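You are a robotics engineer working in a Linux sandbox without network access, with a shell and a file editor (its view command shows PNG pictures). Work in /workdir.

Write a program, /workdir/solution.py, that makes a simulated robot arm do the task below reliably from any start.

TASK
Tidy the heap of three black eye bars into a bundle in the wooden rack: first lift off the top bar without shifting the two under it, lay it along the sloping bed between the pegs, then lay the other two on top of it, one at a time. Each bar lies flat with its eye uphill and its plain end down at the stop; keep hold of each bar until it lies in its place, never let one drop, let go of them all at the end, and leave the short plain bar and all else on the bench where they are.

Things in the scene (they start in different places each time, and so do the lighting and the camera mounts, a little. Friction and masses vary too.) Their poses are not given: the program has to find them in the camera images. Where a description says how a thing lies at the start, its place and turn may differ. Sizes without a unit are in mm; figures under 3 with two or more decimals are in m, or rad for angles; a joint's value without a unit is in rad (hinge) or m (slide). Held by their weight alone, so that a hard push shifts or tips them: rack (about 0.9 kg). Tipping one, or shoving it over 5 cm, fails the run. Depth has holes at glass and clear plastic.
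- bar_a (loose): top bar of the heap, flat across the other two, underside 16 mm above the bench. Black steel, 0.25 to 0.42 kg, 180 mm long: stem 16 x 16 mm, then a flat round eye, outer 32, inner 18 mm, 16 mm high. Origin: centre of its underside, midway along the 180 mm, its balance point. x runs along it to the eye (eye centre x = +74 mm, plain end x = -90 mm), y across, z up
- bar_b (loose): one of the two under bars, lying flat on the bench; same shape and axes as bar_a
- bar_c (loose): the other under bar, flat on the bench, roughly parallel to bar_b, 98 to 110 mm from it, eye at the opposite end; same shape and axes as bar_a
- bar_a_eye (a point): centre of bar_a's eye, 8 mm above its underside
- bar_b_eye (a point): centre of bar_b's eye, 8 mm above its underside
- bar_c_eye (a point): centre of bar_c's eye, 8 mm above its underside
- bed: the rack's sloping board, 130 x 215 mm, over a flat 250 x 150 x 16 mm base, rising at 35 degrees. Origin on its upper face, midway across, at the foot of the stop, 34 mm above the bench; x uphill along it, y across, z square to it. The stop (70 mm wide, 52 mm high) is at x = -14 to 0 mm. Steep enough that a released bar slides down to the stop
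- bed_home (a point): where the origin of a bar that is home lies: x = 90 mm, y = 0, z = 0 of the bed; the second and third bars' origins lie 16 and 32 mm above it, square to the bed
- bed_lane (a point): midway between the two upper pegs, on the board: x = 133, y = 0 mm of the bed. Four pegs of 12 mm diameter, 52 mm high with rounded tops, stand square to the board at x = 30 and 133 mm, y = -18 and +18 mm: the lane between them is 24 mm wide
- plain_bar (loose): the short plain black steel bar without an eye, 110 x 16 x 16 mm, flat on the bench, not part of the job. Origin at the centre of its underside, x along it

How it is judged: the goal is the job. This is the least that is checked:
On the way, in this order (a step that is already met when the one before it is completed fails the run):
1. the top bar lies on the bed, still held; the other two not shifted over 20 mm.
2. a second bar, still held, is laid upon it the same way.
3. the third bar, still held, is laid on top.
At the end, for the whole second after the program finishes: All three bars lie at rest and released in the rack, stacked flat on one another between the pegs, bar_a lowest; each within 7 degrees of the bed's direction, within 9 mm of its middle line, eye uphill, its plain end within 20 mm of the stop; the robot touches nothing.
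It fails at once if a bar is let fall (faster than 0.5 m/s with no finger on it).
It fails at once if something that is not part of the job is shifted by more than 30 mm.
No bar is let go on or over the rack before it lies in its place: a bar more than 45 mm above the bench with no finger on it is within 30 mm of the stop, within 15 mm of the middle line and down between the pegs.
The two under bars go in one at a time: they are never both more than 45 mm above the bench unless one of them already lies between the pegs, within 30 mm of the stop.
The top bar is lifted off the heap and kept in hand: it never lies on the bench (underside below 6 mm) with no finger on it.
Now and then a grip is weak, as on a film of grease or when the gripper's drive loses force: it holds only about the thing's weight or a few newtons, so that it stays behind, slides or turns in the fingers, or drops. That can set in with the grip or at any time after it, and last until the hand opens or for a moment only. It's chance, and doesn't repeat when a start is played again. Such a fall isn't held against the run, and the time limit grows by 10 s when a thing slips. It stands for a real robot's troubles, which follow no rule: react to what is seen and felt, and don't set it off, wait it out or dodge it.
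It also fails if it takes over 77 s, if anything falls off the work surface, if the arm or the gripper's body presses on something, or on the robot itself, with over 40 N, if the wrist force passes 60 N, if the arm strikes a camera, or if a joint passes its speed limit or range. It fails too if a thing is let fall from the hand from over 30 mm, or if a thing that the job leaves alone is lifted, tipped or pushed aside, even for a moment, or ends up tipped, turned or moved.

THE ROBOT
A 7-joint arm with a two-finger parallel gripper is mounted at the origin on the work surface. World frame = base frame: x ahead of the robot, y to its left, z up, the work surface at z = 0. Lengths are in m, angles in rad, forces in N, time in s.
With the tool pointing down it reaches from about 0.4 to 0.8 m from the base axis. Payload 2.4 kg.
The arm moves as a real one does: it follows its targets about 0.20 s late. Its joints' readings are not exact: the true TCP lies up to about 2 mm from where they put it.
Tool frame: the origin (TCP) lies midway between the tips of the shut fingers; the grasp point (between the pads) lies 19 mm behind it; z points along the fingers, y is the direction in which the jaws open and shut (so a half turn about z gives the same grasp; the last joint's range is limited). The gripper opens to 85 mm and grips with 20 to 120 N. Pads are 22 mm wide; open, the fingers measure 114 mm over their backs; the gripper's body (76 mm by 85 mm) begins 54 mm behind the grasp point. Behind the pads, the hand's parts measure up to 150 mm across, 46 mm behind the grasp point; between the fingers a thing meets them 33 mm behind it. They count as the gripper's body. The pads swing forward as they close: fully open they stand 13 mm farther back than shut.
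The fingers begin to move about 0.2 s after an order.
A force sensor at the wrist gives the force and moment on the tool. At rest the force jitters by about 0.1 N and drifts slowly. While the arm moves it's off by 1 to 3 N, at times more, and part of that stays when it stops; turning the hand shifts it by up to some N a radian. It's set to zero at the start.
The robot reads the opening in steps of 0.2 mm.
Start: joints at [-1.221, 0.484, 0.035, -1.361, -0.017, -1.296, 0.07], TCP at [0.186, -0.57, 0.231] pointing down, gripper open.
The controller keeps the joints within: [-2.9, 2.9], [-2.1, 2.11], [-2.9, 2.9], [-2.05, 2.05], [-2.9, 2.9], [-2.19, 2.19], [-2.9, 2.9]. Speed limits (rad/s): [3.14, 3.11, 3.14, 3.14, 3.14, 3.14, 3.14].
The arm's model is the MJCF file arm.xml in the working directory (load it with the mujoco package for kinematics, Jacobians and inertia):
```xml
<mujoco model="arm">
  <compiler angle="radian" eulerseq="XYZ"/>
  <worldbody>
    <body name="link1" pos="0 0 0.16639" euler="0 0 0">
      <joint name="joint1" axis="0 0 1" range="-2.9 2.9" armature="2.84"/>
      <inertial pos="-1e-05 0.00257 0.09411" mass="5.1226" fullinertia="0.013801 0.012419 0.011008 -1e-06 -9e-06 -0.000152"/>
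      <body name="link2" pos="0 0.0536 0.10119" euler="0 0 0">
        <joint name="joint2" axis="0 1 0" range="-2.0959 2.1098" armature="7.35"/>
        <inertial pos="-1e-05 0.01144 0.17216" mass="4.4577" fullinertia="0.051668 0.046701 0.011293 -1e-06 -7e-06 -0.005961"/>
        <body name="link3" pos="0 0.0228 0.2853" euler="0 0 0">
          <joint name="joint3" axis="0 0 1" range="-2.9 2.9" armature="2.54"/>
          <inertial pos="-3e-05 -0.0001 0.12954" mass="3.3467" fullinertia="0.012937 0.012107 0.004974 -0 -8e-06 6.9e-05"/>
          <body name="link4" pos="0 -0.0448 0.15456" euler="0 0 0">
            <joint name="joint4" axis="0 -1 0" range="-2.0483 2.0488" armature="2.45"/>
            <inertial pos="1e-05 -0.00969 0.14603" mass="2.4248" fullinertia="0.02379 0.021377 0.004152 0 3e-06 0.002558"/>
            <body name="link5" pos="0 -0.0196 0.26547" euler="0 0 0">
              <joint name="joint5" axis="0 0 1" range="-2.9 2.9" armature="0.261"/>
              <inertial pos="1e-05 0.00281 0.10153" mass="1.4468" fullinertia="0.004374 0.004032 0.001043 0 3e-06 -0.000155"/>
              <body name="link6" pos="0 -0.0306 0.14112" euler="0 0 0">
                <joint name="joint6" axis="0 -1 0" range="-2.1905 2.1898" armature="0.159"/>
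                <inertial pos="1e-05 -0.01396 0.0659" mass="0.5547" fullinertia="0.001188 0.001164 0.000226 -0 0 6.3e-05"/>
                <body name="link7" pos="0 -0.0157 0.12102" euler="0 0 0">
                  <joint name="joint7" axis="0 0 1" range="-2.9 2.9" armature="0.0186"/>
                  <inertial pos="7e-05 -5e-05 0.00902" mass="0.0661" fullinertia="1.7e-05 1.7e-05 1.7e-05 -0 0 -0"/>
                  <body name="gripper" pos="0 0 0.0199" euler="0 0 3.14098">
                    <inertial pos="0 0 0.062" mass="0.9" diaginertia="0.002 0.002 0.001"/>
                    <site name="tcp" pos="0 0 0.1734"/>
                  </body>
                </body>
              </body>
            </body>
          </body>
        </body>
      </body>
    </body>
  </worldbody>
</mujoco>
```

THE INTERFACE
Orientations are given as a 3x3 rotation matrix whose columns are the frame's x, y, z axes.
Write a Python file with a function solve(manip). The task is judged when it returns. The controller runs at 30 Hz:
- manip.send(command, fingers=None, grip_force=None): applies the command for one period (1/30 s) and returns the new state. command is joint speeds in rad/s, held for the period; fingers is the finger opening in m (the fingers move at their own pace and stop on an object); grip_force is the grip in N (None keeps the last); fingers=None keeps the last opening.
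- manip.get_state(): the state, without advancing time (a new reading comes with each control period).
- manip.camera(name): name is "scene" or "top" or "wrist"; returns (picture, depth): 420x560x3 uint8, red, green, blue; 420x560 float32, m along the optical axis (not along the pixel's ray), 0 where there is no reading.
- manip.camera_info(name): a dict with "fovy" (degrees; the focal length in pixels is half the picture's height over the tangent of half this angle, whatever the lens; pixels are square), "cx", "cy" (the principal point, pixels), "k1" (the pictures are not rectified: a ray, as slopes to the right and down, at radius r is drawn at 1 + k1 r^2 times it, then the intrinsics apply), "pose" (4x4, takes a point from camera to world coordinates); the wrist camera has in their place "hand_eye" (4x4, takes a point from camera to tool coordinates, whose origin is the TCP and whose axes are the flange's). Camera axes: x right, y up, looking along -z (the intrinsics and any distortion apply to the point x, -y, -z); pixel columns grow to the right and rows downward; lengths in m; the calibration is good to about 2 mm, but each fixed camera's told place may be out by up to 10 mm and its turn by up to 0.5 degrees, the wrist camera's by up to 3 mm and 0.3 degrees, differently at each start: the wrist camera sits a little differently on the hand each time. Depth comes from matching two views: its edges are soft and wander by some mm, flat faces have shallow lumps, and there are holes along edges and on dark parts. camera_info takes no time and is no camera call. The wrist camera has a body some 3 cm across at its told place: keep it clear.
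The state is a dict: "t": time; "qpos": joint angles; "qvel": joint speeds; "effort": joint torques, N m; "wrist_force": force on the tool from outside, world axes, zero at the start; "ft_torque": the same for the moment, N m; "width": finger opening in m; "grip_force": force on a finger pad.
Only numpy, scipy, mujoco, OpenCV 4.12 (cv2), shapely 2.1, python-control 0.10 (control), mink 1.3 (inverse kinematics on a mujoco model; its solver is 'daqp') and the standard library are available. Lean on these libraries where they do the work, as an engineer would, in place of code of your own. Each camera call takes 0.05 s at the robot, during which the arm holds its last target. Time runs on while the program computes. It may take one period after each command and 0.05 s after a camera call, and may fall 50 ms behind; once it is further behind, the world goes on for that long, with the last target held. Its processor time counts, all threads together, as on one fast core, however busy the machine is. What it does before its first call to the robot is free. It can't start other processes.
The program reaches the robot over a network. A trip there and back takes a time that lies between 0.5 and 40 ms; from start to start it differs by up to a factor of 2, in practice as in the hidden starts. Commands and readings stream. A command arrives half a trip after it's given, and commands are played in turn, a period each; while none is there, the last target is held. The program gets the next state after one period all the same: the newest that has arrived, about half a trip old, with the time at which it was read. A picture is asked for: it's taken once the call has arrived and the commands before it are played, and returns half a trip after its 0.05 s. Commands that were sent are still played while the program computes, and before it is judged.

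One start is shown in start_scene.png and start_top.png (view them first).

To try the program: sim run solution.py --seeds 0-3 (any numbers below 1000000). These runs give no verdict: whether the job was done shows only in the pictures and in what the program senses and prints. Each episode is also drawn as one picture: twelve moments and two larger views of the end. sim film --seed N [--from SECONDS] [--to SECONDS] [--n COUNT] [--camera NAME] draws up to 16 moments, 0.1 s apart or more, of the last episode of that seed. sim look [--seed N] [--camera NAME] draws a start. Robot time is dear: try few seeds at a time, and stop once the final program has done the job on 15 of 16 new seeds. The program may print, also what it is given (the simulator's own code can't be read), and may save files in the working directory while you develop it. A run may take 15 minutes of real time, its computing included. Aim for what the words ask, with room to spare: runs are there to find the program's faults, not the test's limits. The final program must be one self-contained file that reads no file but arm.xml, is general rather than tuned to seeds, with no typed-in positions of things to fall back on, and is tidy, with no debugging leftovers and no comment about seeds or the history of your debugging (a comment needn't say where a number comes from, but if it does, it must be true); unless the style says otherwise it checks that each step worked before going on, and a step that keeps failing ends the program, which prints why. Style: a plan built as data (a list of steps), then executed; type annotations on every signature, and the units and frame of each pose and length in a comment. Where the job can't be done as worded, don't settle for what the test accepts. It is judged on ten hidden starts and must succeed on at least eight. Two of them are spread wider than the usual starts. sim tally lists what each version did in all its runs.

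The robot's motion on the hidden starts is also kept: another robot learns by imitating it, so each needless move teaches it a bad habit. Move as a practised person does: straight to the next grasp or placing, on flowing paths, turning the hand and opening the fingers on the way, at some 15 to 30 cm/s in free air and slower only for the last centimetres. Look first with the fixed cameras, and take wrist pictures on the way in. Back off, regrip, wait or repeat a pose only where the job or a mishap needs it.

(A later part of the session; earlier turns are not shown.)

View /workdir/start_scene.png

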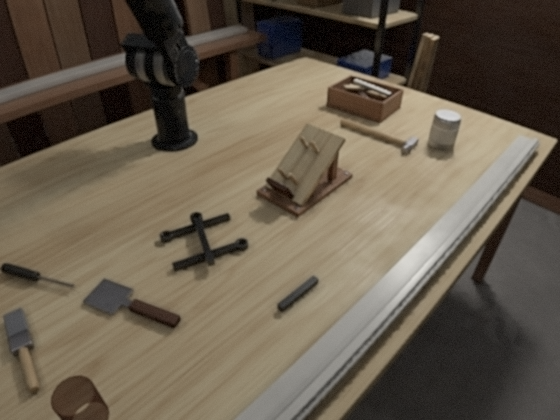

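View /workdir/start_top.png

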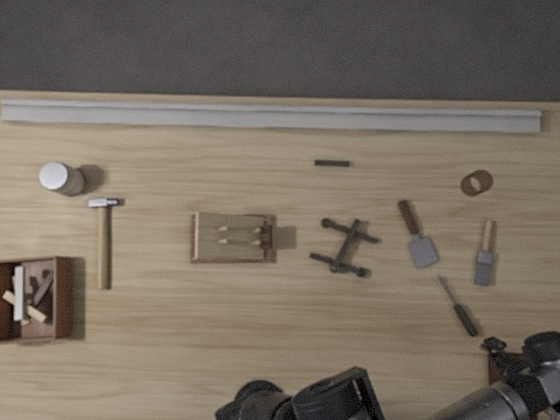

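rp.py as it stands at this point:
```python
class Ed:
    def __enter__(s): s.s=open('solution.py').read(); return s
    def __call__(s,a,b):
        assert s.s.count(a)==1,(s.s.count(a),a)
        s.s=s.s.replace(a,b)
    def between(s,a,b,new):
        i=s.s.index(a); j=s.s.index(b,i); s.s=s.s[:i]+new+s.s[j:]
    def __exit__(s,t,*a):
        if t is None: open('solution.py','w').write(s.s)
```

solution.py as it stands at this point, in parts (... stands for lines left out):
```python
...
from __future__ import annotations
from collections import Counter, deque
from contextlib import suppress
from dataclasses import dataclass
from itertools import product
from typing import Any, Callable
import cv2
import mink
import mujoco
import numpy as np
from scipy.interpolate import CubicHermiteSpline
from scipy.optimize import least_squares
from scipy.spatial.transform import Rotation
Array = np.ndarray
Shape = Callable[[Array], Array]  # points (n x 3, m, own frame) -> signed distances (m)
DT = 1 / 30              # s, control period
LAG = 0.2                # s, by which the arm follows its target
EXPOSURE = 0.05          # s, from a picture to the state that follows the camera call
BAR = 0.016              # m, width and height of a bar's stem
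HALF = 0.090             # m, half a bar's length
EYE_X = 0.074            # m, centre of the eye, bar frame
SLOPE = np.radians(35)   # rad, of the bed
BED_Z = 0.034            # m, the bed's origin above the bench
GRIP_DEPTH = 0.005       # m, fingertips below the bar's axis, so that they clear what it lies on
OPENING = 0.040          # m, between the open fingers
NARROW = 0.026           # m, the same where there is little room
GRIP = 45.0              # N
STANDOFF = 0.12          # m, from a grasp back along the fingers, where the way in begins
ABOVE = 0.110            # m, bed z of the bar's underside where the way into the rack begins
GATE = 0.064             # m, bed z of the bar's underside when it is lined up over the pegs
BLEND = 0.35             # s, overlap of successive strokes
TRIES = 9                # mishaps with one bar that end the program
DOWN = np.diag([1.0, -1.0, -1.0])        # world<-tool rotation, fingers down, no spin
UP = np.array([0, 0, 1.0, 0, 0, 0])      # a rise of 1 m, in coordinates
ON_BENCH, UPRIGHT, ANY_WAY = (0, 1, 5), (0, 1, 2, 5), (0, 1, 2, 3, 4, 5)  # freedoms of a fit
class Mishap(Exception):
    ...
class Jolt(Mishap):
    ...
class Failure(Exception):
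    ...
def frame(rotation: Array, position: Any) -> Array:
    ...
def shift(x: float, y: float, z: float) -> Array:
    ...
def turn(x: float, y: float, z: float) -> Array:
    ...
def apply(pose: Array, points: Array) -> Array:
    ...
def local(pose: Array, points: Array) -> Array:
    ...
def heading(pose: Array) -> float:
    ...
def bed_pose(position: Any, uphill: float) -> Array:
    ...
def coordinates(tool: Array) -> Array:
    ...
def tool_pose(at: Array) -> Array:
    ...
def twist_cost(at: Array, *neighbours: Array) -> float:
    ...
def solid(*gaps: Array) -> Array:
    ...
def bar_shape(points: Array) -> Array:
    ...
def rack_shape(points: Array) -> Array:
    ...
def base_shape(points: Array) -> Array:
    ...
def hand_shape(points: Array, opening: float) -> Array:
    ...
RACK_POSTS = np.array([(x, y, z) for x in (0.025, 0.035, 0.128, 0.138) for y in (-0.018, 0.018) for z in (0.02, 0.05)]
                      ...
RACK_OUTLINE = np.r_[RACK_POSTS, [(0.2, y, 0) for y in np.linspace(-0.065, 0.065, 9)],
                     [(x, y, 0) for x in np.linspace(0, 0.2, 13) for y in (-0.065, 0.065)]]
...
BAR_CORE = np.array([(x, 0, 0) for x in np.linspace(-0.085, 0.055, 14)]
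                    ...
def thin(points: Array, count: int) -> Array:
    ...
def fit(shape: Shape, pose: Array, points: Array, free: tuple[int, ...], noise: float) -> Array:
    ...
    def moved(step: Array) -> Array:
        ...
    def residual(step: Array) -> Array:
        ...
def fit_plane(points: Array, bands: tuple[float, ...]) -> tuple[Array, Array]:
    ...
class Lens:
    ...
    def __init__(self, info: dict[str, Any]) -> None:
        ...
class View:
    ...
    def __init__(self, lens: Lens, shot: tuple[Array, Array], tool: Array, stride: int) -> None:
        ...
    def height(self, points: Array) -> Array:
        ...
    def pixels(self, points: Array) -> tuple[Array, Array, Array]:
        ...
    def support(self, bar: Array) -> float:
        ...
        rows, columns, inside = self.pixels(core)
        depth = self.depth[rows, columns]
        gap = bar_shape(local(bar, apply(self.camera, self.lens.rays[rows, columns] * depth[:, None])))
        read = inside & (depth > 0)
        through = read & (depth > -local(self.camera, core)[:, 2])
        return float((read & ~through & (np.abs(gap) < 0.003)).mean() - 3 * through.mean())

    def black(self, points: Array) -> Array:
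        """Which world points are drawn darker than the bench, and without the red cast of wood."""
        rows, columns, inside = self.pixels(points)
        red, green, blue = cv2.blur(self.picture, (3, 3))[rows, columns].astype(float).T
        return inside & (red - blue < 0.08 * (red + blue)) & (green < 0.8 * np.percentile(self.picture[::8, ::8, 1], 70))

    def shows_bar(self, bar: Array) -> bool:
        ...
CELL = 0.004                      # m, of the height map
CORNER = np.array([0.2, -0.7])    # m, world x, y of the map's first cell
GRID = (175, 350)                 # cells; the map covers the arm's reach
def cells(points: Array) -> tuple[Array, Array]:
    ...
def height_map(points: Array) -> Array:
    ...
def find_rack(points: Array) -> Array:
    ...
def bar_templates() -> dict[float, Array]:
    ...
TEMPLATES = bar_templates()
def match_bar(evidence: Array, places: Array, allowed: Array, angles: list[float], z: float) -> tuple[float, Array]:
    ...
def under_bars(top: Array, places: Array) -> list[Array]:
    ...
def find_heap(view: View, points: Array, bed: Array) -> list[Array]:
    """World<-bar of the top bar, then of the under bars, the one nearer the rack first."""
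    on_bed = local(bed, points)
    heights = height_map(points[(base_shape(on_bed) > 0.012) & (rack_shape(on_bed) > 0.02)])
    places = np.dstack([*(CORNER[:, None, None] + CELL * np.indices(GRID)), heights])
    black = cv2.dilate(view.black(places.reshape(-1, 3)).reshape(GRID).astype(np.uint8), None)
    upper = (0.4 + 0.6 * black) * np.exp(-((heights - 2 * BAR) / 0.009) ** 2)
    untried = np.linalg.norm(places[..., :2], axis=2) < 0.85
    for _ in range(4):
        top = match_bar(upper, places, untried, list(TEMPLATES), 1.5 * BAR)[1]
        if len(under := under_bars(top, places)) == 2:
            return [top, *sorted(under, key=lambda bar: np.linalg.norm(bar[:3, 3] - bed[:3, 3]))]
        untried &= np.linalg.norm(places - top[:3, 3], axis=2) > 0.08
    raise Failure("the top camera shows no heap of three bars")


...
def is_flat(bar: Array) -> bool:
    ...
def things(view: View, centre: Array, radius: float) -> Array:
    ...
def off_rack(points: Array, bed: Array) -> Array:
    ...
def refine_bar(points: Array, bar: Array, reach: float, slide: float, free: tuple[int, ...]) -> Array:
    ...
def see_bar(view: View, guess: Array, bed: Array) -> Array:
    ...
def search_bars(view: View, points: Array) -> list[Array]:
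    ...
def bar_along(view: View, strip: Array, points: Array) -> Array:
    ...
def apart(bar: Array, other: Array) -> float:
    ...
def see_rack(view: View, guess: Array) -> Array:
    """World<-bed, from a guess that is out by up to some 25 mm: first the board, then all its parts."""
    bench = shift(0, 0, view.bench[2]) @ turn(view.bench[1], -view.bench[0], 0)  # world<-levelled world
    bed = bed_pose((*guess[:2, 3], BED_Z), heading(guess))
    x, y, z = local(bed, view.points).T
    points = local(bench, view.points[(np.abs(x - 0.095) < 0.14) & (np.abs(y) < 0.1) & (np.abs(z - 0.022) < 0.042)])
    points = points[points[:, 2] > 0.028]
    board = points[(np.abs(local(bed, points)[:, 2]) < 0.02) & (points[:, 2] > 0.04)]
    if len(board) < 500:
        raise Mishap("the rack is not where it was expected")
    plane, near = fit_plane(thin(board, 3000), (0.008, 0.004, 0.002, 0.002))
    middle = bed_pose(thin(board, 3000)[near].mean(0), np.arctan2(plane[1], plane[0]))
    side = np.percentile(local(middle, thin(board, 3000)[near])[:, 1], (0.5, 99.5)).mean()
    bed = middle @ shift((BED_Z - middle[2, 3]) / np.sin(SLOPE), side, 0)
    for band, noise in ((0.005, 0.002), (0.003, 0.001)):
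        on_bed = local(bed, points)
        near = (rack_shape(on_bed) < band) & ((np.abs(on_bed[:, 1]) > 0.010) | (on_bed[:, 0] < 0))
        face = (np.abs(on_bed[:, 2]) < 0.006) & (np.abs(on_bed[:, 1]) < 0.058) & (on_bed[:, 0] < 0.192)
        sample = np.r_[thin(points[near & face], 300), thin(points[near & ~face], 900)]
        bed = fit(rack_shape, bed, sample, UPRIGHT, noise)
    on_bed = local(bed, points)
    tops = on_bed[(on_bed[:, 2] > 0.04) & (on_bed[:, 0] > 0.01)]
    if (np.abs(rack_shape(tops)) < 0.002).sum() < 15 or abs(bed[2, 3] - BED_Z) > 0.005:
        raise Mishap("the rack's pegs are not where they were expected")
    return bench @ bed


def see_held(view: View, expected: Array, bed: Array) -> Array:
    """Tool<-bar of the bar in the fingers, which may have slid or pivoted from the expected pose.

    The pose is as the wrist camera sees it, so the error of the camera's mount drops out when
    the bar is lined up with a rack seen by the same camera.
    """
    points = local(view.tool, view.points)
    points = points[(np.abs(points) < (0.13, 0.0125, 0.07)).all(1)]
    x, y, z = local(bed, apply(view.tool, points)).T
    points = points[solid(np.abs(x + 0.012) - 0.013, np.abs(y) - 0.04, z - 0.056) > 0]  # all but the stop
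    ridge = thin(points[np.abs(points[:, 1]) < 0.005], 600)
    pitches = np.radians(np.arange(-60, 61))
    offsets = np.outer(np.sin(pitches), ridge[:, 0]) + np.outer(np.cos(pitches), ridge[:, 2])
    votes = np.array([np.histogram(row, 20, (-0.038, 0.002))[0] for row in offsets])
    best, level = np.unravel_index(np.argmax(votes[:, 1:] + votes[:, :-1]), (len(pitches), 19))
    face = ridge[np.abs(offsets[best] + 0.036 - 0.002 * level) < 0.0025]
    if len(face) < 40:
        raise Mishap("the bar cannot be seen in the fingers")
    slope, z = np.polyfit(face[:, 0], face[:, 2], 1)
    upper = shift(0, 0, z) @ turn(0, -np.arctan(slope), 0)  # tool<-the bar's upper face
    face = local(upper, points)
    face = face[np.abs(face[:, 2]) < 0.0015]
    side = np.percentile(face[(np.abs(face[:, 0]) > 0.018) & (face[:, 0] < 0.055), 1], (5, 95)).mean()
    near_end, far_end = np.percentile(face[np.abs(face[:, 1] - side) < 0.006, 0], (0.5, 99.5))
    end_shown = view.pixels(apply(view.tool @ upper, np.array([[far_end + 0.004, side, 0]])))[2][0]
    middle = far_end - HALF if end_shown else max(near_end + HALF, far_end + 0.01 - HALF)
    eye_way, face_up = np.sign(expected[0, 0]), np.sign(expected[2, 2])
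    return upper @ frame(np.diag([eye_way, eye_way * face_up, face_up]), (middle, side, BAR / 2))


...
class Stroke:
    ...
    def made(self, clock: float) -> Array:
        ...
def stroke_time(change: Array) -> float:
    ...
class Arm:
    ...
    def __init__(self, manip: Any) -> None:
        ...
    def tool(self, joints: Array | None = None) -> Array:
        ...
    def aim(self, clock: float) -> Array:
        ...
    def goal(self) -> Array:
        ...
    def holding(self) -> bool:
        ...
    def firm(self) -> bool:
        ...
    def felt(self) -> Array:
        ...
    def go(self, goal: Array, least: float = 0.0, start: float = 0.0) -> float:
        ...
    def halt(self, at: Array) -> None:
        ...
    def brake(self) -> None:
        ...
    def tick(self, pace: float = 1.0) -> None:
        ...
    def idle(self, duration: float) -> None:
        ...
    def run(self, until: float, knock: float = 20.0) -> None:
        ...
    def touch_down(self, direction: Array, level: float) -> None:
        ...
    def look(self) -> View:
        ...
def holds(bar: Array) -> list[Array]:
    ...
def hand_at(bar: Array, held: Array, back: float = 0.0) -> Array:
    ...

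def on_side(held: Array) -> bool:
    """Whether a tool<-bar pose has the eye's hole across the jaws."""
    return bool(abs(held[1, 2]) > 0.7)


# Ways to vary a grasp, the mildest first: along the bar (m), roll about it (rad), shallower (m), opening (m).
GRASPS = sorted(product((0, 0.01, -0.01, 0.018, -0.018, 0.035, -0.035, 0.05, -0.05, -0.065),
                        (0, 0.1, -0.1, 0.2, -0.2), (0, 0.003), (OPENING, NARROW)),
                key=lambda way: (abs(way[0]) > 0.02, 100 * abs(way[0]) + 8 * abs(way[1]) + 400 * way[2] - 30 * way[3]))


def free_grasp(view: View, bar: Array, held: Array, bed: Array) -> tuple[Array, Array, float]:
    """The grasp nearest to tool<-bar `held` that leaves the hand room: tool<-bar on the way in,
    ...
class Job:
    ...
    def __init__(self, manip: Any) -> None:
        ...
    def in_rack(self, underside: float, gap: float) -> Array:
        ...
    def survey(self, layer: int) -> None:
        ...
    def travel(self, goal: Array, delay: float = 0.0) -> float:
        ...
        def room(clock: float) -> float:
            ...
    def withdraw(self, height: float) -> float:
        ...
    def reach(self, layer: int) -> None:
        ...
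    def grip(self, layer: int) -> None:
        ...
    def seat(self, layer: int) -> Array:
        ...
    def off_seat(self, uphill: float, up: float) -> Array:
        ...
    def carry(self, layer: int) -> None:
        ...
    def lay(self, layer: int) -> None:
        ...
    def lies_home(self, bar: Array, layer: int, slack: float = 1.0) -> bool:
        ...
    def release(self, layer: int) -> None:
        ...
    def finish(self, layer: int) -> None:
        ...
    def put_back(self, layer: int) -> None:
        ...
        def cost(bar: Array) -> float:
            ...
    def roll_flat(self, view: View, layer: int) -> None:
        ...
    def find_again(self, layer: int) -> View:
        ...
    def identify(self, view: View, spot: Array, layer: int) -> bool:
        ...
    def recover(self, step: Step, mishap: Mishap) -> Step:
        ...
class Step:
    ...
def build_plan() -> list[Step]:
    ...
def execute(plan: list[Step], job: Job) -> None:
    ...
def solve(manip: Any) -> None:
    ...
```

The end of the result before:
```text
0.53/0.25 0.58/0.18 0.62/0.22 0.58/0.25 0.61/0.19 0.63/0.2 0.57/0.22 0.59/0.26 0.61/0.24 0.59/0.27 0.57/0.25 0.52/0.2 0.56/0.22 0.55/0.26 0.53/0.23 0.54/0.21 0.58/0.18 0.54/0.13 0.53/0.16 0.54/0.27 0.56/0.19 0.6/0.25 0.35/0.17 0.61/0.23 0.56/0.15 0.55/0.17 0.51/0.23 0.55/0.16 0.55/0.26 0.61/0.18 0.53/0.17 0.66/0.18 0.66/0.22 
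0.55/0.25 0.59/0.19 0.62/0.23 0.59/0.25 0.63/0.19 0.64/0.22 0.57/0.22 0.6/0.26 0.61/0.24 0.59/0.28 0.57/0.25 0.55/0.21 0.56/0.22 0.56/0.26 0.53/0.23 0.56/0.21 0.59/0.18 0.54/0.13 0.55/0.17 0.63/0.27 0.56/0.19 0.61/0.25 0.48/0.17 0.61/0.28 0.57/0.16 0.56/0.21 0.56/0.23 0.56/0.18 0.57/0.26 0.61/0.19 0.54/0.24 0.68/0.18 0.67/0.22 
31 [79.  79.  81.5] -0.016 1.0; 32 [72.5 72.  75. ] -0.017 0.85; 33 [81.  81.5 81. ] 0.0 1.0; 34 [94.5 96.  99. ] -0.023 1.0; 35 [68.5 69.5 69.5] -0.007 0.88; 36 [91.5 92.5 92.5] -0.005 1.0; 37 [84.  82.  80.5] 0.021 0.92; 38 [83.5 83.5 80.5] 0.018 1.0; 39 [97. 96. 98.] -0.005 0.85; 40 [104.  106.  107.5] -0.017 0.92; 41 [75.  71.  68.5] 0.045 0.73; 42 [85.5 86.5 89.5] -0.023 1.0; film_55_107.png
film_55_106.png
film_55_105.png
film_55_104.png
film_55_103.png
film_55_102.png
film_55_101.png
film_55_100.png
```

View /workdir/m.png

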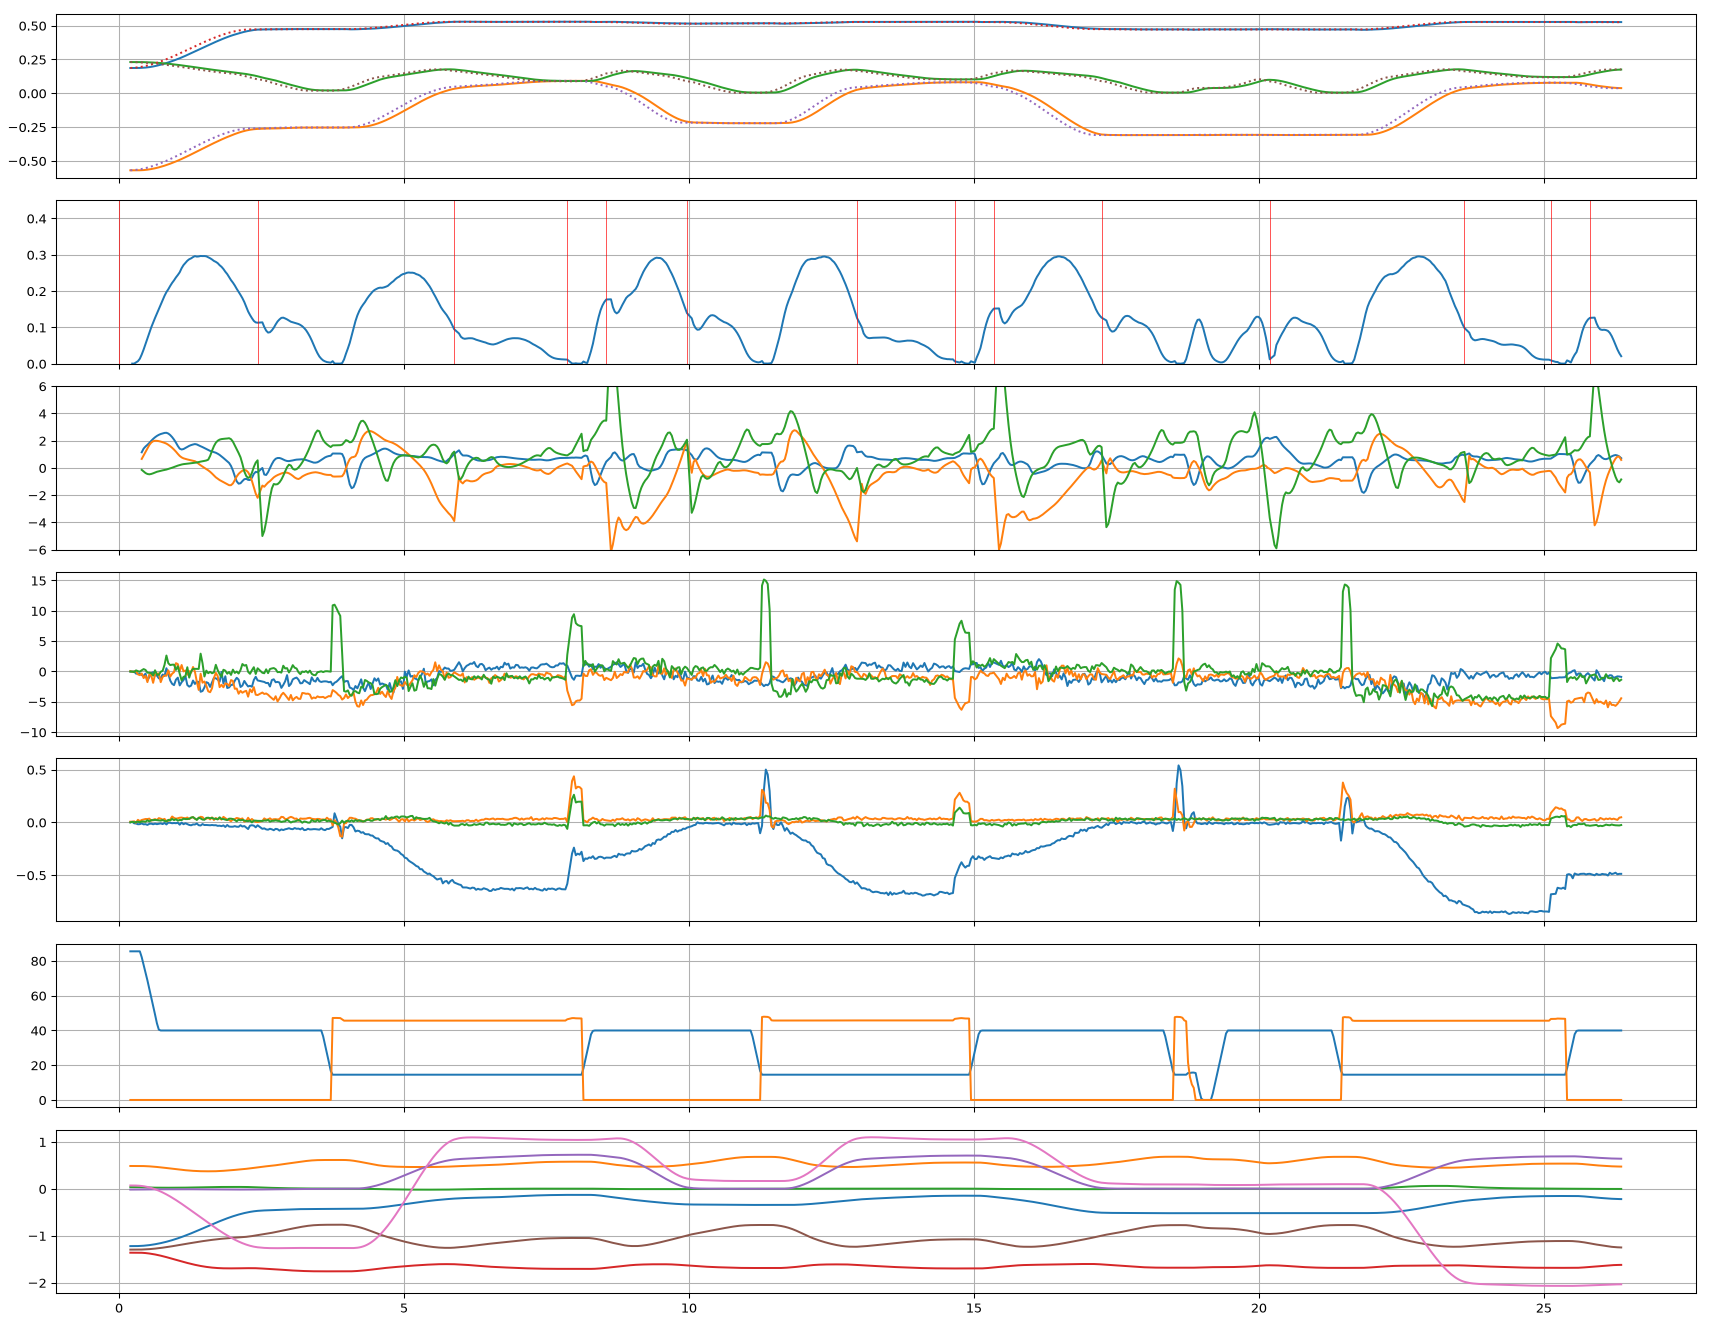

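```bash
cd /workdir; python - <<'E'
from rp import Ed
with Ed() as r:
    r('''    def black(self, points: Array) -> Array:
        """Which world points are drawn darker than the bench, and without the red cast of wood."""''','''    def black(self, points: Array, cast: float = 0.08) -> Array:
        """Which world points are drawn darker than the bench, and with less than this share of red cast."""''')
    r("""        return inside & (red - blue < 0.08 * (red + blue)) & (green < 0.8 * np.percentile(self.picture[::8, ::8, 1], 70))
""","""        bench = np.percentile(self.picture[::8, ::8, 1], 70)
        return inside & (red - blue < cast * (red + blue)) & (green < 0.8 * bench)
""")
    r("view.black(places.reshape(-1, 3))","view.black(places.reshape(-1, 3), cast=0.12)")
    r("(0, 0.01, -0.01, 0.018, -0.018,","(0, 0.008, -0.008, 0.015, -0.015,")
    r("""    side = np.percentile(face[(np.abs(face[:, 0]) > 0.018) & (face[:, 0] < 0.055), 1], (5, 95)).mean()
""","""    stem = face[(np.abs(face[:, 0]) > 0.018) & (face[:, 0] < 0.055)]
    if len(stem) < 40:
        raise Mishap("the bar's stem cannot be seen beside the fingers")
    side = np.percentile(stem[:, 1], (5, 95)).mean()
""")
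    r.between("    board = points[(np.abs(local(bed, points)[:, 2]) < 0.02)","    bed = middle @ shift((BED_Z - middle[2, 3]) / np.sin(SLOPE), side",'''    board = thin(points[(np.abs(local(bed, points)[:, 2]) < 0.02) & (points[:, 2] > 0.04)], 3000)
    plane, near = fit_plane(board, (0.008, 0.004, 0.002, 0.002))
    if near.sum() < 400:
        raise Mishap("the rack is not where it was expected")
    middle = bed_pose(board[near].mean(0), np.arctan2(plane[1], plane[0]))
    side = np.percentile(local(middle, board[near])[:, 1], (0.5, 99.5)).mean()
''')
E
sed -n '1,60p;395,1000p' solution.py; awk 'length>120{print FILENAME":"FNR}' solution.py; python -m pyflakes solution.py
```

```text
"""Stack three eye bars from a heap in the sloping rack.

Lengths are in m, angles in rad, forces in N, times in s. A pose is a 4x4 matrix; "A<-B" takes
points from frame B to frame A. The frames:
  world  the robot's base: x ahead, y left, z up, the bench at z = 0
  tool   origin at the TCP, z along the fingers, y across the jaws, x towards the wrist camera
  bar    origin at the middle of the stem, half way up; x towards the eye, z along the eye's hole
  bed    origin on the board at the foot of the stop; x uphill, z square to the board
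The hand is steered in "coordinates", six numbers in the world frame: the TCP's x, y, z (m), the
x, y of the rotation vector that leans the hand out of the vertical (rad), and its spin (rad).
"""
from __future__ import annotations

from collections import Counter, deque
from contextlib import suppress
from dataclasses import dataclass
from itertools import product
from typing import Any, Callable

import cv2
import mink
import mujoco
import numpy as np
from scipy.interpolate import CubicHermiteSpline
from scipy.optimize import least_squares
from scipy.spatial.transform import Rotation

Array = np.ndarray
Shape = Callable[[Array], Array]  # points (n x 3, m, own frame) -> signed distances (m)

DT = 1 / 30              # s, control period
LAG = 0.2                # s, by which the arm follows its target
EXPOSURE = 0.05          # s, from a picture to the state that follows the camera call
BAR = 0.016              # m, width and height of a bar's stem
HALF = 0.090             # m, half a bar's length
EYE_X = 0.074            # m, centre of the eye, bar frame
SLOPE = np.radians(35)   # rad, of the bed
BED_Z = 0.034            # m, the bed's origin above the bench
GRIP_DEPTH = 0.005       # m, fingertips below the bar's axis, so that they clear what it lies on
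OPENING = 0.040          # m, between the open fingers
NARROW = 0.026           # m, the same where there is little room
GRIP = 45.0              # N
STANDOFF = 0.12          # m, from a grasp back along the fingers, where the way in begins
ABOVE = 0.110            # m, bed z of the bar's underside where the way into the rack begins
GATE = 0.064             # m, bed z of the bar's underside when it is lined up over the pegs
BLEND = 0.35             # s, overlap of successive strokes
TRIES = 9                # mishaps with one bar that end the program

DOWN = np.diag([1.0, -1.0, -1.0])        # world<-tool rotation, fingers down, no spin
UP = np.array([0, 0, 1.0, 0, 0, 0])      # a rise of 1 m, in coordinates
ON_BENCH, UPRIGHT, ANY_WAY = (0, 1, 5), (0, 1, 2, 5), (0, 1, 2, 3, 4, 5)  # freedoms of a fit


class Mishap(Exception):
    """A step went wrong in a way that another try may mend."""


class Jolt(Mishap):
    """The bar may have moved in the fingers, but they still hold it."""

    and `slide` (m) lengthways, and may have the eye at the wrong end."""
    bar = fit(bar_shape, bar, thin(points[bar_shape(local(bar, points)) < reach], 600), free, 0.003)
    tube = local(bar, points)
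    tube = thin(tube[np.hypot(tube[:, 1], tube[:, 2]) < 0.022], 700)
    moves = [shift(x, 0, 0) @ turn(0, 0, end) for end in (0, np.pi) for x in np.arange(-slide, slide + 0.001, 0.002)]
    bar = bar @ min(moves, key=lambda move: np.minimum(np.abs(bar_shape(local(move, tube))), 0.003).sum())
    return fit(bar_shape, bar, thin(points[bar_shape(local(bar, points)) < 0.004], 800), free, 0.001)


def see_bar(view: View, guess: Array, bed: Array) -> Array:
    """World<-bar of the lying bar that is about at `guess`."""
    points, free = off_rack(things(view, guess[:3, 3], 0.13), bed), ANY_WAY
    if is_flat(guess):
        points = points[np.abs(view.height(points) - guess[2, 3] - 0.005) < 0.008]
        guess, free = shift(*guess[:3, 3]) @ turn(0, 0, heading(guess)), UPRIGHT
    for reach in (0.008, 0.03):
        bar = refine_bar(points, guess, reach, 0.024, free)
        if view.support(bar) > 0.65:
            return bar
    raise Mishap("the bar is not where it was expected")


def search_bars(view: View, points: Array) -> list[Array]:
    """World<-bar of every bar among these world points of a view, however it lies."""
    points = points[np.unique(np.round(points / 0.002), axis=0, return_index=True)[1]]
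    left, found, random = thin(points[view.black(points)], 3000), [], np.random.default_rng(0)
    for _ in range(6):
        if len(left) < 60:
            break
        first, second = left[random.integers(len(left), size=(2, 1500))]
        length = np.linalg.norm(second - first, axis=1)
        pairs = np.flatnonzero((length > 0.07) & (length < 0.18))[:150]
        if not len(pairs):
            break
        spokes = left - (first + second)[pairs, None] / 2
        along = np.einsum("lpi,li->lp", spokes, (second - first)[pairs] / length[pairs, None])
        aside = np.sqrt(np.maximum((spokes ** 2).sum(2) - along ** 2, 0)) + (np.abs(along) > 0.13)
        best = np.argmax((aside < 0.010).sum(1) - ((aside > 0.012) & (aside < 0.022)).sum(1))
        bar = bar_along(view, left[aside[best] < 0.014], points)
        left = left[aside[best] >= 0.014]
        if view.shows_bar(bar) and not any(apart(bar, other) < 0.012 for other in found):
            found.append(bar @ turn(np.pi * (bar[2, 2] < 0), 0, 0))
    return found


def bar_along(view: View, strip: Array, points: Array) -> Array:
    """World<-bar, flat or on its side, that best fits the world points along a strip of them."""
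    middle = strip.mean(0)
    axis = np.linalg.svd(strip - middle, full_matrices=False)[2][0]
    line = shift(*middle) @ turn(0, 0, np.arctan2(axis[1], axis[0])) @ turn(0, -np.arcsin(axis[2]), 0)
    points = points[np.linalg.norm(points - middle, axis=1) < 0.16]
    bar = refine_bar(points, line @ shift(0, 0, -0.005), 0.008, 0.05, ANY_WAY)
    return max(bar, refine_bar(points, bar @ turn(np.pi / 2, 0, 0), 0.004, 0.05, ANY_WAY), key=view.support)


def apart(bar: Array, other: Array) -> float:
    """How far (m) the ends of two bars, both in one frame, lie from each other at most."""
    return float(np.linalg.norm(bar[:3, 3] - other[:3, 3]) + HALF * np.linalg.norm(np.cross(bar[:3, 0], other[:3, 0])))


def see_rack(view: View, guess: Array) -> Array:
    """World<-bed, from a guess that is out by up to some 25 mm: first the board, then all its parts."""
    bench = shift(0, 0, view.bench[2]) @ turn(view.bench[1], -view.bench[0], 0)  # world<-levelled world
    bed = bed_pose((*guess[:2, 3], BED_Z), heading(guess))
    x, y, z = local(bed, view.points).T
    points = local(bench, view.points[(np.abs(x - 0.095) < 0.14) & (np.abs(y) < 0.1) & (np.abs(z - 0.022) < 0.042)])
    points = points[points[:, 2] > 0.028]
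    board = thin(points[(np.abs(local(bed, points)[:, 2]) < 0.02) & (points[:, 2] > 0.04)], 3000)
    plane, near = fit_plane(board, (0.008, 0.004, 0.002, 0.002))
    if near.sum() < 400:
        raise Mishap("the rack is not where it was expected")
    middle = bed_pose(board[near].mean(0), np.arctan2(plane[1], plane[0]))
    side = np.percentile(local(middle, board[near])[:, 1], (0.5, 99.5)).mean()
    bed = middle @ shift((BED_Z - middle[2, 3]) / np.sin(SLOPE), side, 0)
    for band, noise in ((0.005, 0.002), (0.003, 0.001)):
        on_bed = local(bed, points)
        near = (rack_shape(on_bed) < band) & ((np.abs(on_bed[:, 1]) > 0.010) | (on_bed[:, 0] < 0))
        face = (np.abs(on_bed[:, 2]) < 0.006) & (np.abs(on_bed[:, 1]) < 0.058) & (on_bed[:, 0] < 0.192)
        sample = np.r_[thin(points[near & face], 300), thin(points[near & ~face], 900)]
        bed = fit(rack_shape, bed, sample, UPRIGHT, noise)
    on_bed = local(bed, points)
    tops = on_bed[(on_bed[:, 2] > 0.04) & (on_bed[:, 0] > 0.01)]
    if (np.abs(rack_shape(tops)) < 0.002).sum() < 15 or abs(bed[2, 3] - BED_Z) > 0.005:
        raise Mishap("the rack's pegs are not where they were expected")
    return bench @ bed


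def see_held(view: View, expected: Array, bed: Array) -> Array:
    """Tool<-bar of the bar in the fingers, which may have slid or pivoted from the expected pose.

    The pose is as the wrist camera sees it, so the error of the camera's mount drops out when
    the bar is lined up with a rack seen by the same camera.
    """
    points = local(view.tool, view.points)
    points = points[(np.abs(points) < (0.13, 0.0125, 0.07)).all(1)]
    x, y, z = local(bed, apply(view.tool, points)).T
    points = points[solid(np.abs(x + 0.012) - 0.013, np.abs(y) - 0.04, z - 0.056) > 0]  # all but the stop
    ridge = thin(points[np.abs(points[:, 1]) < 0.005], 600)
    pitches = np.radians(np.arange(-60, 61))
    offsets = np.outer(np.sin(pitches), ridge[:, 0]) + np.outer(np.cos(pitches), ridge[:, 2])
    votes = np.array([np.histogram(row, 20, (-0.038, 0.002))[0] for row in offsets])
    best, level = np.unravel_index(np.argmax(votes[:, 1:] + votes[:, :-1]), (len(pitches), 19))
    face = ridge[np.abs(offsets[best] + 0.036 - 0.002 * level) < 0.0025]
    if len(face) < 40:
        raise Mishap("the bar cannot be seen in the fingers")
    slope, z = np.polyfit(face[:, 0], face[:, 2], 1)
    upper = shift(0, 0, z) @ turn(0, -np.arctan(slope), 0)  # tool<-the bar's upper face
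    face = local(upper, points)
    face = face[np.abs(face[:, 2]) < 0.0015]
    stem = face[(np.abs(face[:, 0]) > 0.018) & (face[:, 0] < 0.055)]
    if len(stem) < 40:
        raise Mishap("the bar's stem cannot be seen beside the fingers")
    side = np.percentile(stem[:, 1], (5, 95)).mean()
    near_end, far_end = np.percentile(face[np.abs(face[:, 1] - side) < 0.006, 0], (0.5, 99.5))
    end_shown = view.pixels(apply(view.tool @ upper, np.array([[far_end + 0.004, side, 0]])))[2][0]
    middle = far_end - HALF if end_shown else max(near_end + HALF, far_end + 0.01 - HALF)
    eye_way, face_up = np.sign(expected[0, 0]), np.sign(expected[2, 2])
    return upper @ frame(np.diag([eye_way, eye_way * face_up, face_up]), (middle, side, BAR / 2))


# -------------------------------------------------------------------------------------- motion

@dataclass
class Stroke:
    """A smooth change of the coordinates. Strokes that overlap in time add up to a flowing path."""
    change: Array     # coordinates
    start: float      # s, on the arm's clock
    duration: float   # s

    def made(self, clock: float) -> Array:
        s = min(max((clock - self.start) / self.duration, 0.0), 1.0)
        return self.change * s * s * (3 - 2 * s)


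def stroke_time(change: Array) -> float:
    """Duration (s) in which a stroke peaks at 0.3 m/s, 2 rad/s of spin and 0.9 rad/s of lean."""
    return max(0.4, np.linalg.norm(change[:3]) / 0.2, abs(change[5]) / 1.35, np.linalg.norm(change[3:5]) / 0.6)


class Arm:
    """Plays strokes through inverse kinematics, and reads the robot's senses."""

    def __init__(self, manip: Any) -> None:
        model = mujoco.MjModel.from_xml_path("arm.xml")
        model.jnt_range[3, 1] = -0.25  # rad; the elbow never straightens
        self.target, self.sensed = mink.Configuration(model), mink.Configuration(model)
        self.reach = mink.FrameTask("tcp", "site", position_cost=1.0, orientation_cost=0.1, lm_damping=1e-3)
        self.elbow_up = mink.PostureTask(model, cost=[0, 0, 0.007, 0, 0, 0, 0], gain=0.1)
        self.elbow_up.set_target(np.zeros(7))
        self.limits = [mink.ConfigurationLimit(model, min_distance_from_limits=0.04),
                       mink.VelocityLimit(model, {f"joint{k + 1}": 2.5 for k in range(7)})]
        self.manip = manip
        self.wrist = Lens(manip.camera_info("wrist"))
        self.state = manip.get_state()
        self.target.update(self.state["qpos"])
        self.origin = coordinates(self.tool())  # where the strokes start from
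        self.strokes: list[Stroke] = []
        self.clock = 0.0                        # s of motion played
        self.fingers = OPENING                  # m, ordered opening
        self.forces: deque[Array] = deque([self.state["wrist_force"]], maxlen=6)  # N, world
        self.squeezes: deque[float] = deque([0.0], maxlen=6)                      # N, on a pad

    def tool(self, joints: Array | None = None) -> Array:
        """World<-tool at these joint angles, or as last read."""
        self.sensed.update(self.state["qpos"] if joints is None else joints)
        return self.sensed.get_transform_frame_to_world("tcp", "site").as_matrix()

    def aim(self, clock: float) -> Array:
        """Coordinates that the strokes give at this time."""
        return self.origin + sum(stroke.made(clock) for stroke in self.strokes)

    def goal(self) -> Array:
        return self.aim(np.inf)

    def holding(self) -> bool:
        return self.fingers == 0 and self.state["width"] > 0.009 and self.state["grip_force"] > 0.5

    def firm(self) -> bool:
        """Whether the fingers press as ordered on something as wide as a stem."""
        return self.holding() and self.state["grip_force"] > 0.7 * GRIP and self.state["width"] < 0.020

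    def felt(self) -> Array:
        """Wrist force (N, world), averaged over the last few readings."""
        return np.mean(self.forces, axis=0)

    def go(self, goal: Array, least: float = 0.0, start: float = 0.0) -> float:
        """Add a stroke to these coordinates that takes at least `least` (s); returns when it ends."""
        change, start = goal - self.goal(), max(start, self.clock)
        self.strokes.append(Stroke(change, start, max(least, stroke_time(change))))
        return start + self.strokes[-1].duration

    def halt(self, at: Array) -> None:
        self.origin, self.strokes = at, []

    def brake(self) -> None:
        """Come to rest along the present path."""
        for pace in np.linspace(0.85, 0.1, 6):
            self.tick(pace)
        self.halt(self.aim(self.clock))

    def tick(self, pace: float = 1.0) -> None:
        self.clock += pace * DT
        self.reach.set_target(mink.SE3.from_matrix(tool_pose(self.aim(self.clock))))
        speeds = mink.solve_ik(self.target, [self.reach, self.elbow_up], DT, "daqp", damping=1e-5, limits=self.limits)
        self.target.integrate_inplace(speeds, DT)
        self.state = self.manip.send(speeds, fingers=self.fingers, grip_force=GRIP)
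        self.forces.append(self.state["wrist_force"])
        self.squeezes.append(self.state["grip_force"])

    def idle(self, duration: float) -> None:
        """Play on for a time (s) without watching."""
        for _ in range(round(duration / DT)):
            self.tick()

    def run(self, until: float, knock: float = 20.0) -> None:
        """Play on to a time. Stops at a dip in the pad force, which is how a slip is felt, and when the
        wrist force jumps by more than `knock` (N) or builds up to a hard push."""
        at_first = self.forces[-1]
        while self.clock < until - DT / 2:
            self.tick()
            jump, push = self.forces[-1] - self.forces[0], self.forces[-1] - at_first
            jump[2], push[2] = max(jump[2], 0), max(push[2], 0)  # less support from below is no knock
            if np.linalg.norm(jump) > knock or np.linalg.norm(push) > 22.0:
< truncated lines 284-383 >
...outline = self.arm, apply(self.bed, RACK_OUTLINE)
        before, change = list(arm.strokes), goal - arm.goal()
        duration = stroke_time(change)

        def room(clock: float) -> float:
            points = local(tool_pose(arm.aim(clock)), outline)
            if arm.holding():
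                return min(hand_shape(points, BAR).min(), bar_shape(local(self.held, points)).min())
            return hand_shape(points, OPENING).min()

        for wait, hop in ((0, 0), (0.2, 0), (0.2, 0.04), (0.4, 0.08), (0.7, 0.14)):  # s, m
            start = arm.clock + delay + wait
            arm.strokes = before + [Stroke(change, start, duration)]
            if hop:
                fall = max(duration / 2, stroke_time(hop * UP))
                arm.strokes += [Stroke(hop * UP, arm.clock + delay, fall),
                                Stroke(-hop * UP, start + duration / 2, fall)]
            if all(room(clock) > 0.014 for clock in start + duration * np.linspace(0.1, 0.95, 14)):
                break
        return max(stroke.start + stroke.duration for stroke in arm.strokes[len(before):])

    def withdraw(self, height: float) -> float:
        """Add a stroke that takes the TCP to this height (m) off the bed if it is over the rack, or
        else off the bench, unless it is there already; returns when it ends."""
        goal = self.arm.goal()
        x, y, z = local(self.bed, goal[:3])
        way, now = (self.bed[:3, 2], z) if -0.02 < x < 0.2 and abs(y) < 0.065 and z > 0 else (UP[:3], goal[2])
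        if now > height - 0.01:
            return self.arm.clock
        return self.arm.go(goal + np.r_[way * (height - now), 0, 0, 0], 0.8)

    def reach(self, layer: int) -> None:
        """Bring the open fingers round the bar, correcting by a wrist picture on the way in."""
        arm, bar = self.arm, self.bars[layer]
        held = min(holds(bar), key=lambda option: twist_cost(
            hand_at(bar, option), arm.goal(), hand_at(self.in_rack(0, 0), option)))
        over = self.travel(hand_at(bar, held, STANDOFF))
        arm.go(hand_at(bar, held, 0.06), 0.8, over - BLEND)
        arm.run(over + 0.1)
        view = arm.look()
        bar = see_bar(view, bar, self.bed)
        held = min(holds(bar), key=lambda option: abs(hand_at(bar, option)[5] - arm.goal()[5]))
        held, self.held, arm.fingers = free_grasp(view, bar, held, self.bed)
        bar[2, 3] = view.height(bar[:3, 3])
        if not self.spots:  # the first close look shows by how much the top camera is out
            error = shift(*(bar - self.bars[layer])[:2, 3], 0)
            self.bed, self.bars = error @ self.bed, [error @ other for other in self.bars]
            between = frame(self.bars[2][:3, :3], (self.bars[1] + self.bars[2])[:3, 3] / 2)
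            self.spots = [bar, between, between]
        self.bars[layer] = bar
        lined_up = arm.go(hand_at(bar, held, 0.06), 0.5)
        arm.run(arm.go(hand_at(bar, held), 0.8, lined_up - 0.45), knock=12.0)

    def grip(self, layer: int) -> None:
        """Close the fingers; open and close them again if the grip does not feel firm."""
        arm, opening = self.arm, self.arm.fingers
        for _ in range(3):
            arm.fingers, limit = 0.0, arm.clock + 0.9
            while arm.clock < limit and not arm.firm():
                arm.tick()
            if arm.firm():
                return
            arm.fingers = opening
            arm.idle(0.4)
        raise Mishap("the fingers get no firm grip on the bar")

    def seat(self, layer: int) -> Array:
        """Coordinates that lay the bar in its place as it is now held, if the hand has room for that."""
        if on_side(self.held):
            raise Mishap("the bar is held on its side")
        seat = hand_at(self.in_rack(layer * BAR, 0.002) @ turn(np.pi * (self.held[2, 2] > 0), 0, 0), self.held)
        room = hand_shape(local(tool_pose(seat), apply(self.bed, RACK_POSTS)), OPENING).min()
        if room < 0.004 or abs(self.held[2, 0]) > 0.35 or not -0.04 < self.held[0, 3] < 0.022:
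            raise Mishap("the bar is held too far askew or off its middle")
        return seat

    def off_seat(self, uphill: float, up: float) -> Array:
        """A change of the coordinates along the bed's x and z (m)."""
        return np.r_[self.bed[:3, :3] @ (uphill, 0, up), 0, 0, 0]

    def carry(self, layer: int) -> None:
        """Lift the bar and swing it over the pegs, eye uphill."""
        arm, seat = self.arm, self.seat(layer) - self.off_seat(0, layer * BAR)
        if self.lies_home(arm.tool() @ self.held, layer, slack=1.5):
            return
        lifted = self.withdraw(0.10)
        over = self.travel(seat + self.off_seat(0.004, ABOVE), delay=0.25 if lifted > arm.clock else 0.0)
        arm.go(seat + self.off_seat(0.004, GATE), 0.9, over - BLEND)
        arm.run(arm.clock + 0.55, knock=35.0)
        arm.run(over + 0.1, knock=12.0)

    def lay(self, layer: int) -> None:
        """Line the bar up with the lane by a wrist picture, and lower it until it lies in its place."""
        arm = self.arm
        view = arm.look()
        self.bed = see_rack(view, self.bed)
        self.held = see_held(view, self.held, self.bed)
        seat = self.seat(layer)
        x, y, z = local(self.in_rack(layer * BAR, 0), apply(view.tool @ self.held, np.array([-HALF, 0, 0])))
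        drop = GATE - layer * BAR  # m above the seat at which the bar is lined up
        between_pegs = x > -HALF - 0.002 and abs(y) < 0.004 and z < drop - 0.015
        if between_pegs:
            drop = max(local(self.in_rack(layer * BAR, 0), (view.tool @ self.held)[:3, 3])[2], 0.012)
        gate = seat + self.off_seat(0.004, drop)
        lined_up = arm.go(gate, 0.45 + 10 * np.linalg.norm((gate - arm.goal())[:3]))
        low = arm.go(seat + self.off_seat(0, 0.004), 0.3 + 15 * drop, lined_up - 0.3 * (not between_pegs))
        if between_pegs:  # the bar may bear on the bed at first, and come off it with a jump
            arm.run(lined_up)
        arm.run(low - 0.2, knock=6.5)
        arm.touch_down(-self.bed[:3, 2], -seat[:3] @ self.bed[:3, 2])
        view = arm.look()
        self.held = see_held(view, self.held, self.bed)
        if not self.lies_home(view.tool @ self.held, layer):
            raise Jolt("the bar has not settled in its place")

    def lies_home(self, bar: Array, layer: int, slack: float = 1.0) -> bool:
        """Whether a world<-bar pose is the place of this layer in the rack."""
        error = np.abs(local(self.in_rack(layer * BAR, 0), bar[:3, 3]))
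        return bool((error < slack * np.array([0.008, 0.005, 0.004])).all()
                    and bar[:3, 0] @ self.bed[:3, 0] > np.cos(slack * 0.05))

    def release(self, layer: int) -> None:
        """Let go, draw the hand out of the rack, and see that the bar stays."""
        arm = self.arm
        arm.fingers = OPENING
        arm.idle(0.13)
        out = self.withdraw(0.105)
        arm.run(out - 0.3)
        view, home = arm.look(), self.in_rack(layer * BAR, 0)
        points = off_rack(things(view, home[:3, 3], 0.1), self.bed)
        bar = fit(bar_shape, home, thin(points[bar_shape(local(home, points)) < 0.005], 600), (0, 1, 2), 0.001)
        if arm.state["width"] < 0.03 or view.support(bar) < 0.3 or not self.lies_home(bar, layer):
            arm.run(out)
            raise Mishap("the bar did not stay in its place")

    def finish(self, layer: int) -> None:
        """Let the last stroke run out."""
        self.arm.run(self.arm.clock + 0.3 + LAG)

    def put_back(self, layer: int) -> None:
        """Lay the bar down in the heap's place, to take it anew; one held on its side goes on the bench."""
        arm, spot, rolls = self.arm, self.spots[layer], (0, np.pi)
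        arm.run(self.withdraw(0.12) + LAG, knock=35.0)
        if on_side(self.held):
            spot, rolls = self.spots[1] @ shift(0, 0.012, 0.004), (np.pi / 2, -np.pi / 2)
        else:
            self.held = see_held(arm.look(), self.held, self.bed)

        def cost(bar: Array) -> float:
            at = hand_at(bar, self.held)
            return twist_cost(at, arm.goal()) + 10 * np.linalg.norm(at[3:5])

        bar = min((spot @ turn(0, 0, spin) @ turn(roll, 0, 0) for spin in (0, np.pi) for roll in rolls), key=cost)
        down = hand_at(bar, self.held)
        over = self.travel(down + 0.07 * UP)
        arm.run(arm.go(down + 0.008 * UP, 1.2, over - BLEND) - 0.2, knock=12.0)
        arm.touch_down(-UP[:3], -down[2] - 0.004 * on_side(self.held))
        arm.fingers, self.bars[layer] = NARROW, bar @ turn(np.pi * (bar[2, 2] < -0.5), 0, 0)
        arm.idle(0.3)

    def roll_flat(self, view: View, layer: int) -> None:
        """If the bar stands on its side on the bench with room beside it, roll it over by its eye."""
        arm, bar = self.arm, self.bars[layer]
        eye = apply(bar, np.array([EYE_X, 0, 0]))
        if abs(bar[2, 2]) > 0.3 or max(eye[2], bar[2, 3]) > 0.02 or not view.black(eye[None])[0]:
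            return
        others = things(view, bar[:3, 3], 0.15)
        others = np.r_[others[bar_shape(local(bar, others)) > 0.005], apply(self.bed, RACK_OUTLINE)]
        level = shift(*bar[:2, 3], BAR / 2) @ turn(0, 0, heading(bar))
        landings = {side: level @ shift(0, side * BAR, 0) for side in (1, -1)}
        rooms = {side: np.sort(bar_shape(local(pose, others)))[10] for side, pose in landings.items()}
        side = max(rooms, key=rooms.get)
        across = np.r_[side * level[:3, 1], 0, 0, 0]
        top = min((hand_at(level, held) for held in holds(level)), key=lambda at: twist_cost(at, arm.goal()))
        top[:3] = eye + 0.008 * across[:3] + (0, 0, BAR)
        posts = apply(self.bed, RACK_POSTS)
        if rooms[side] < 0.008 or min(hand_shape(local(tool_pose(at), posts), 0.0).min()
                                      for at in (top, top + 0.03 * across)) < 0.006:
            return
        arm.fingers = 0.001
        over = self.travel(top + 0.06 * UP)
        arm.run(arm.go(top + 0.006 * UP, 1.0, over - BLEND) - 0.2, knock=12.0)
        arm.touch_down(-UP[:3], -top[2])
        tipped = arm.go(arm.goal() + 0.028 * across, 0.9)
        arm.run(arm.go(arm.goal() - 0.005 * UP, 0.5, tipped - 0.5) + 0.1)
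        self.bars[layer] = landings[side]

    def find_again(self, layer: int) -> View:
        """Look for the bar from where the hand is, then from higher up there and around the rack;
        returns the picture that shows it."""
        arm, here = self.arm, self.arm.goal()[:3]
        out = self.withdraw(0.14)
        arm.run(out - BLEND)
        arm.fingers = OPENING
        arm.run(out + LAG)
        if self.identify(view := arm.look(), here, layer):
            return view
        around = apply(self.bed, np.array([[-0.08, 0, 0], [0.06, 0.14, 0], [0.06, -0.14, 0]]))
        for spot in (here, *around, self.bars[layer][:3, 3]):
            radius, bearing = np.linalg.norm(spot[:2]), np.arctan2(spot[1], spot[0])
            spin = np.clip(arm.goal()[5], bearing - 2.6, bearing + 2.6)
            arm.run(self.travel(np.r_[spot[:2] * np.clip(radius, 0.42, 0.68) / radius, 0.24, 0, 0, spin]) + LAG)
            if self.identify(view := arm.look(), spot, layer):
                return view
        raise Failure("the bar cannot be found again")

    def identify(self, view: View, spot: Array, layer: int) -> bool:
        """Tell this layer's bar from the others around a world point; whether it is in the picture."""
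        if view.pixels(apply(self.bed, RACK_POSTS))[2].mean() > 0.7:
            with suppress(Mishap):  # a fallen bar may have moved the rack, or may hide it
                self.bed = see_rack(view, self.bed)
        points = off_rack(things(view, spot, 0.3), self.bed)
        stacked = [self.in_rack(k * BAR, 0) for k in range(layer)]
        for bar in stacked:
            points = points[bar_shape(local(bar, points)) > 0.004]
        found = [bar for bar in search_bars(view, points) if not any(apart(bar, other) < 0.011 for other in stacked)]
        for bar in found:
            bar[2, 3] = view.height(bar[:3, 3])
        for waiting in range(layer + 1, len(self.bars)):
            gaps = [apart(bar, self.bars[waiting]) for bar in found]
            if gaps and min(gaps) < 0.04:
                self.bars[waiting] = found.pop(int(np.argmin(gaps)))
        if found:
            self.bars[layer] = max(found, key=lambda bar: bar[2, 3])
        return bool(found)

    def recover(self, step: Step, mishap: Mishap) -> Step:
        """Put things right after a mishap; returns the step to go on with."""
        arm, layer = self.arm, step.layer
        if isinstance(mishap, Jolt) and step.action is Job.lay:
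            return step
        if isinstance(mishap, Jolt) and step.action is Job.carry and arm.firm():
            self.held = see_held(arm.look(), self.held, self.bed)
            return step
        if arm.holding():
            self.put_back(layer)
            known = not on_side(self.held)
        else:  # a bar that slips as the lift begins stays behind, and lies as it lay
            known = step.action is Job.carry and np.linalg.norm((arm.tool() - self.bars[layer])[:3, 3]) < 0.06
            arm.fingers = OPENING
            arm.idle(0.3)
        if not known:
            self.roll_flat(self.find_again(layer), layer)
        arm.run(self.withdraw(0.09) - BLEND)
        arm.fingers = OPENING
        return Step(Job.reach, layer)


@dataclass(frozen=True)
class Step:
    action: Callable[[Job, int], None]
    layer: int  # the bar's place in the stack, 0 lowest


def build_plan() -> list[Step]:
    per_bar = (Job.reach, Job.grip, Job.carry, Job.lay, Job.release)
    return [Step(Job.survey, 0), *(Step(action, layer) for layer in range(3) for action in per_bar), Step(Job.finish, 2)]


def execute(plan: list[Step], job: Job) -> None:
    """Do the steps in turn; after a mishap, recover and take the plan up again where that leaves it."""
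    mishaps: Counter[int] = Counter()
    index, trouble = 0, None
    while index < len(plan):
        step = plan[index]
        try:
            if trouble:
                index, trouble = plan.index(job.recover(step, trouble)), None
            else:
                step.action(job, step.layer)
                index += 1
        except Mishap as mishap:
            print(f"{job.arm.state['t']:.1f} s, bar {step.layer + 1}, {step.action.__name__}: {mishap}.")
            mishaps[step.layer] += 1
            if mishaps[step.layer] == TRIES:
                raise Failure(f"bar {step.layer + 1} went wrong {TRIES} times, last because {mishap}") from mishap
            trouble = Mishap(mishap) if trouble else mishap


def solve(manip: Any) -> None:
    try:
        execute(build_plan(), Job(manip))
        print("The three bars lie stacked in the rack.")
    except Failure as failure:
solution.py:687
solution.py:973
solution.py:26:1: 'scipy.spatial.transform.Rotation' imported but unused
```

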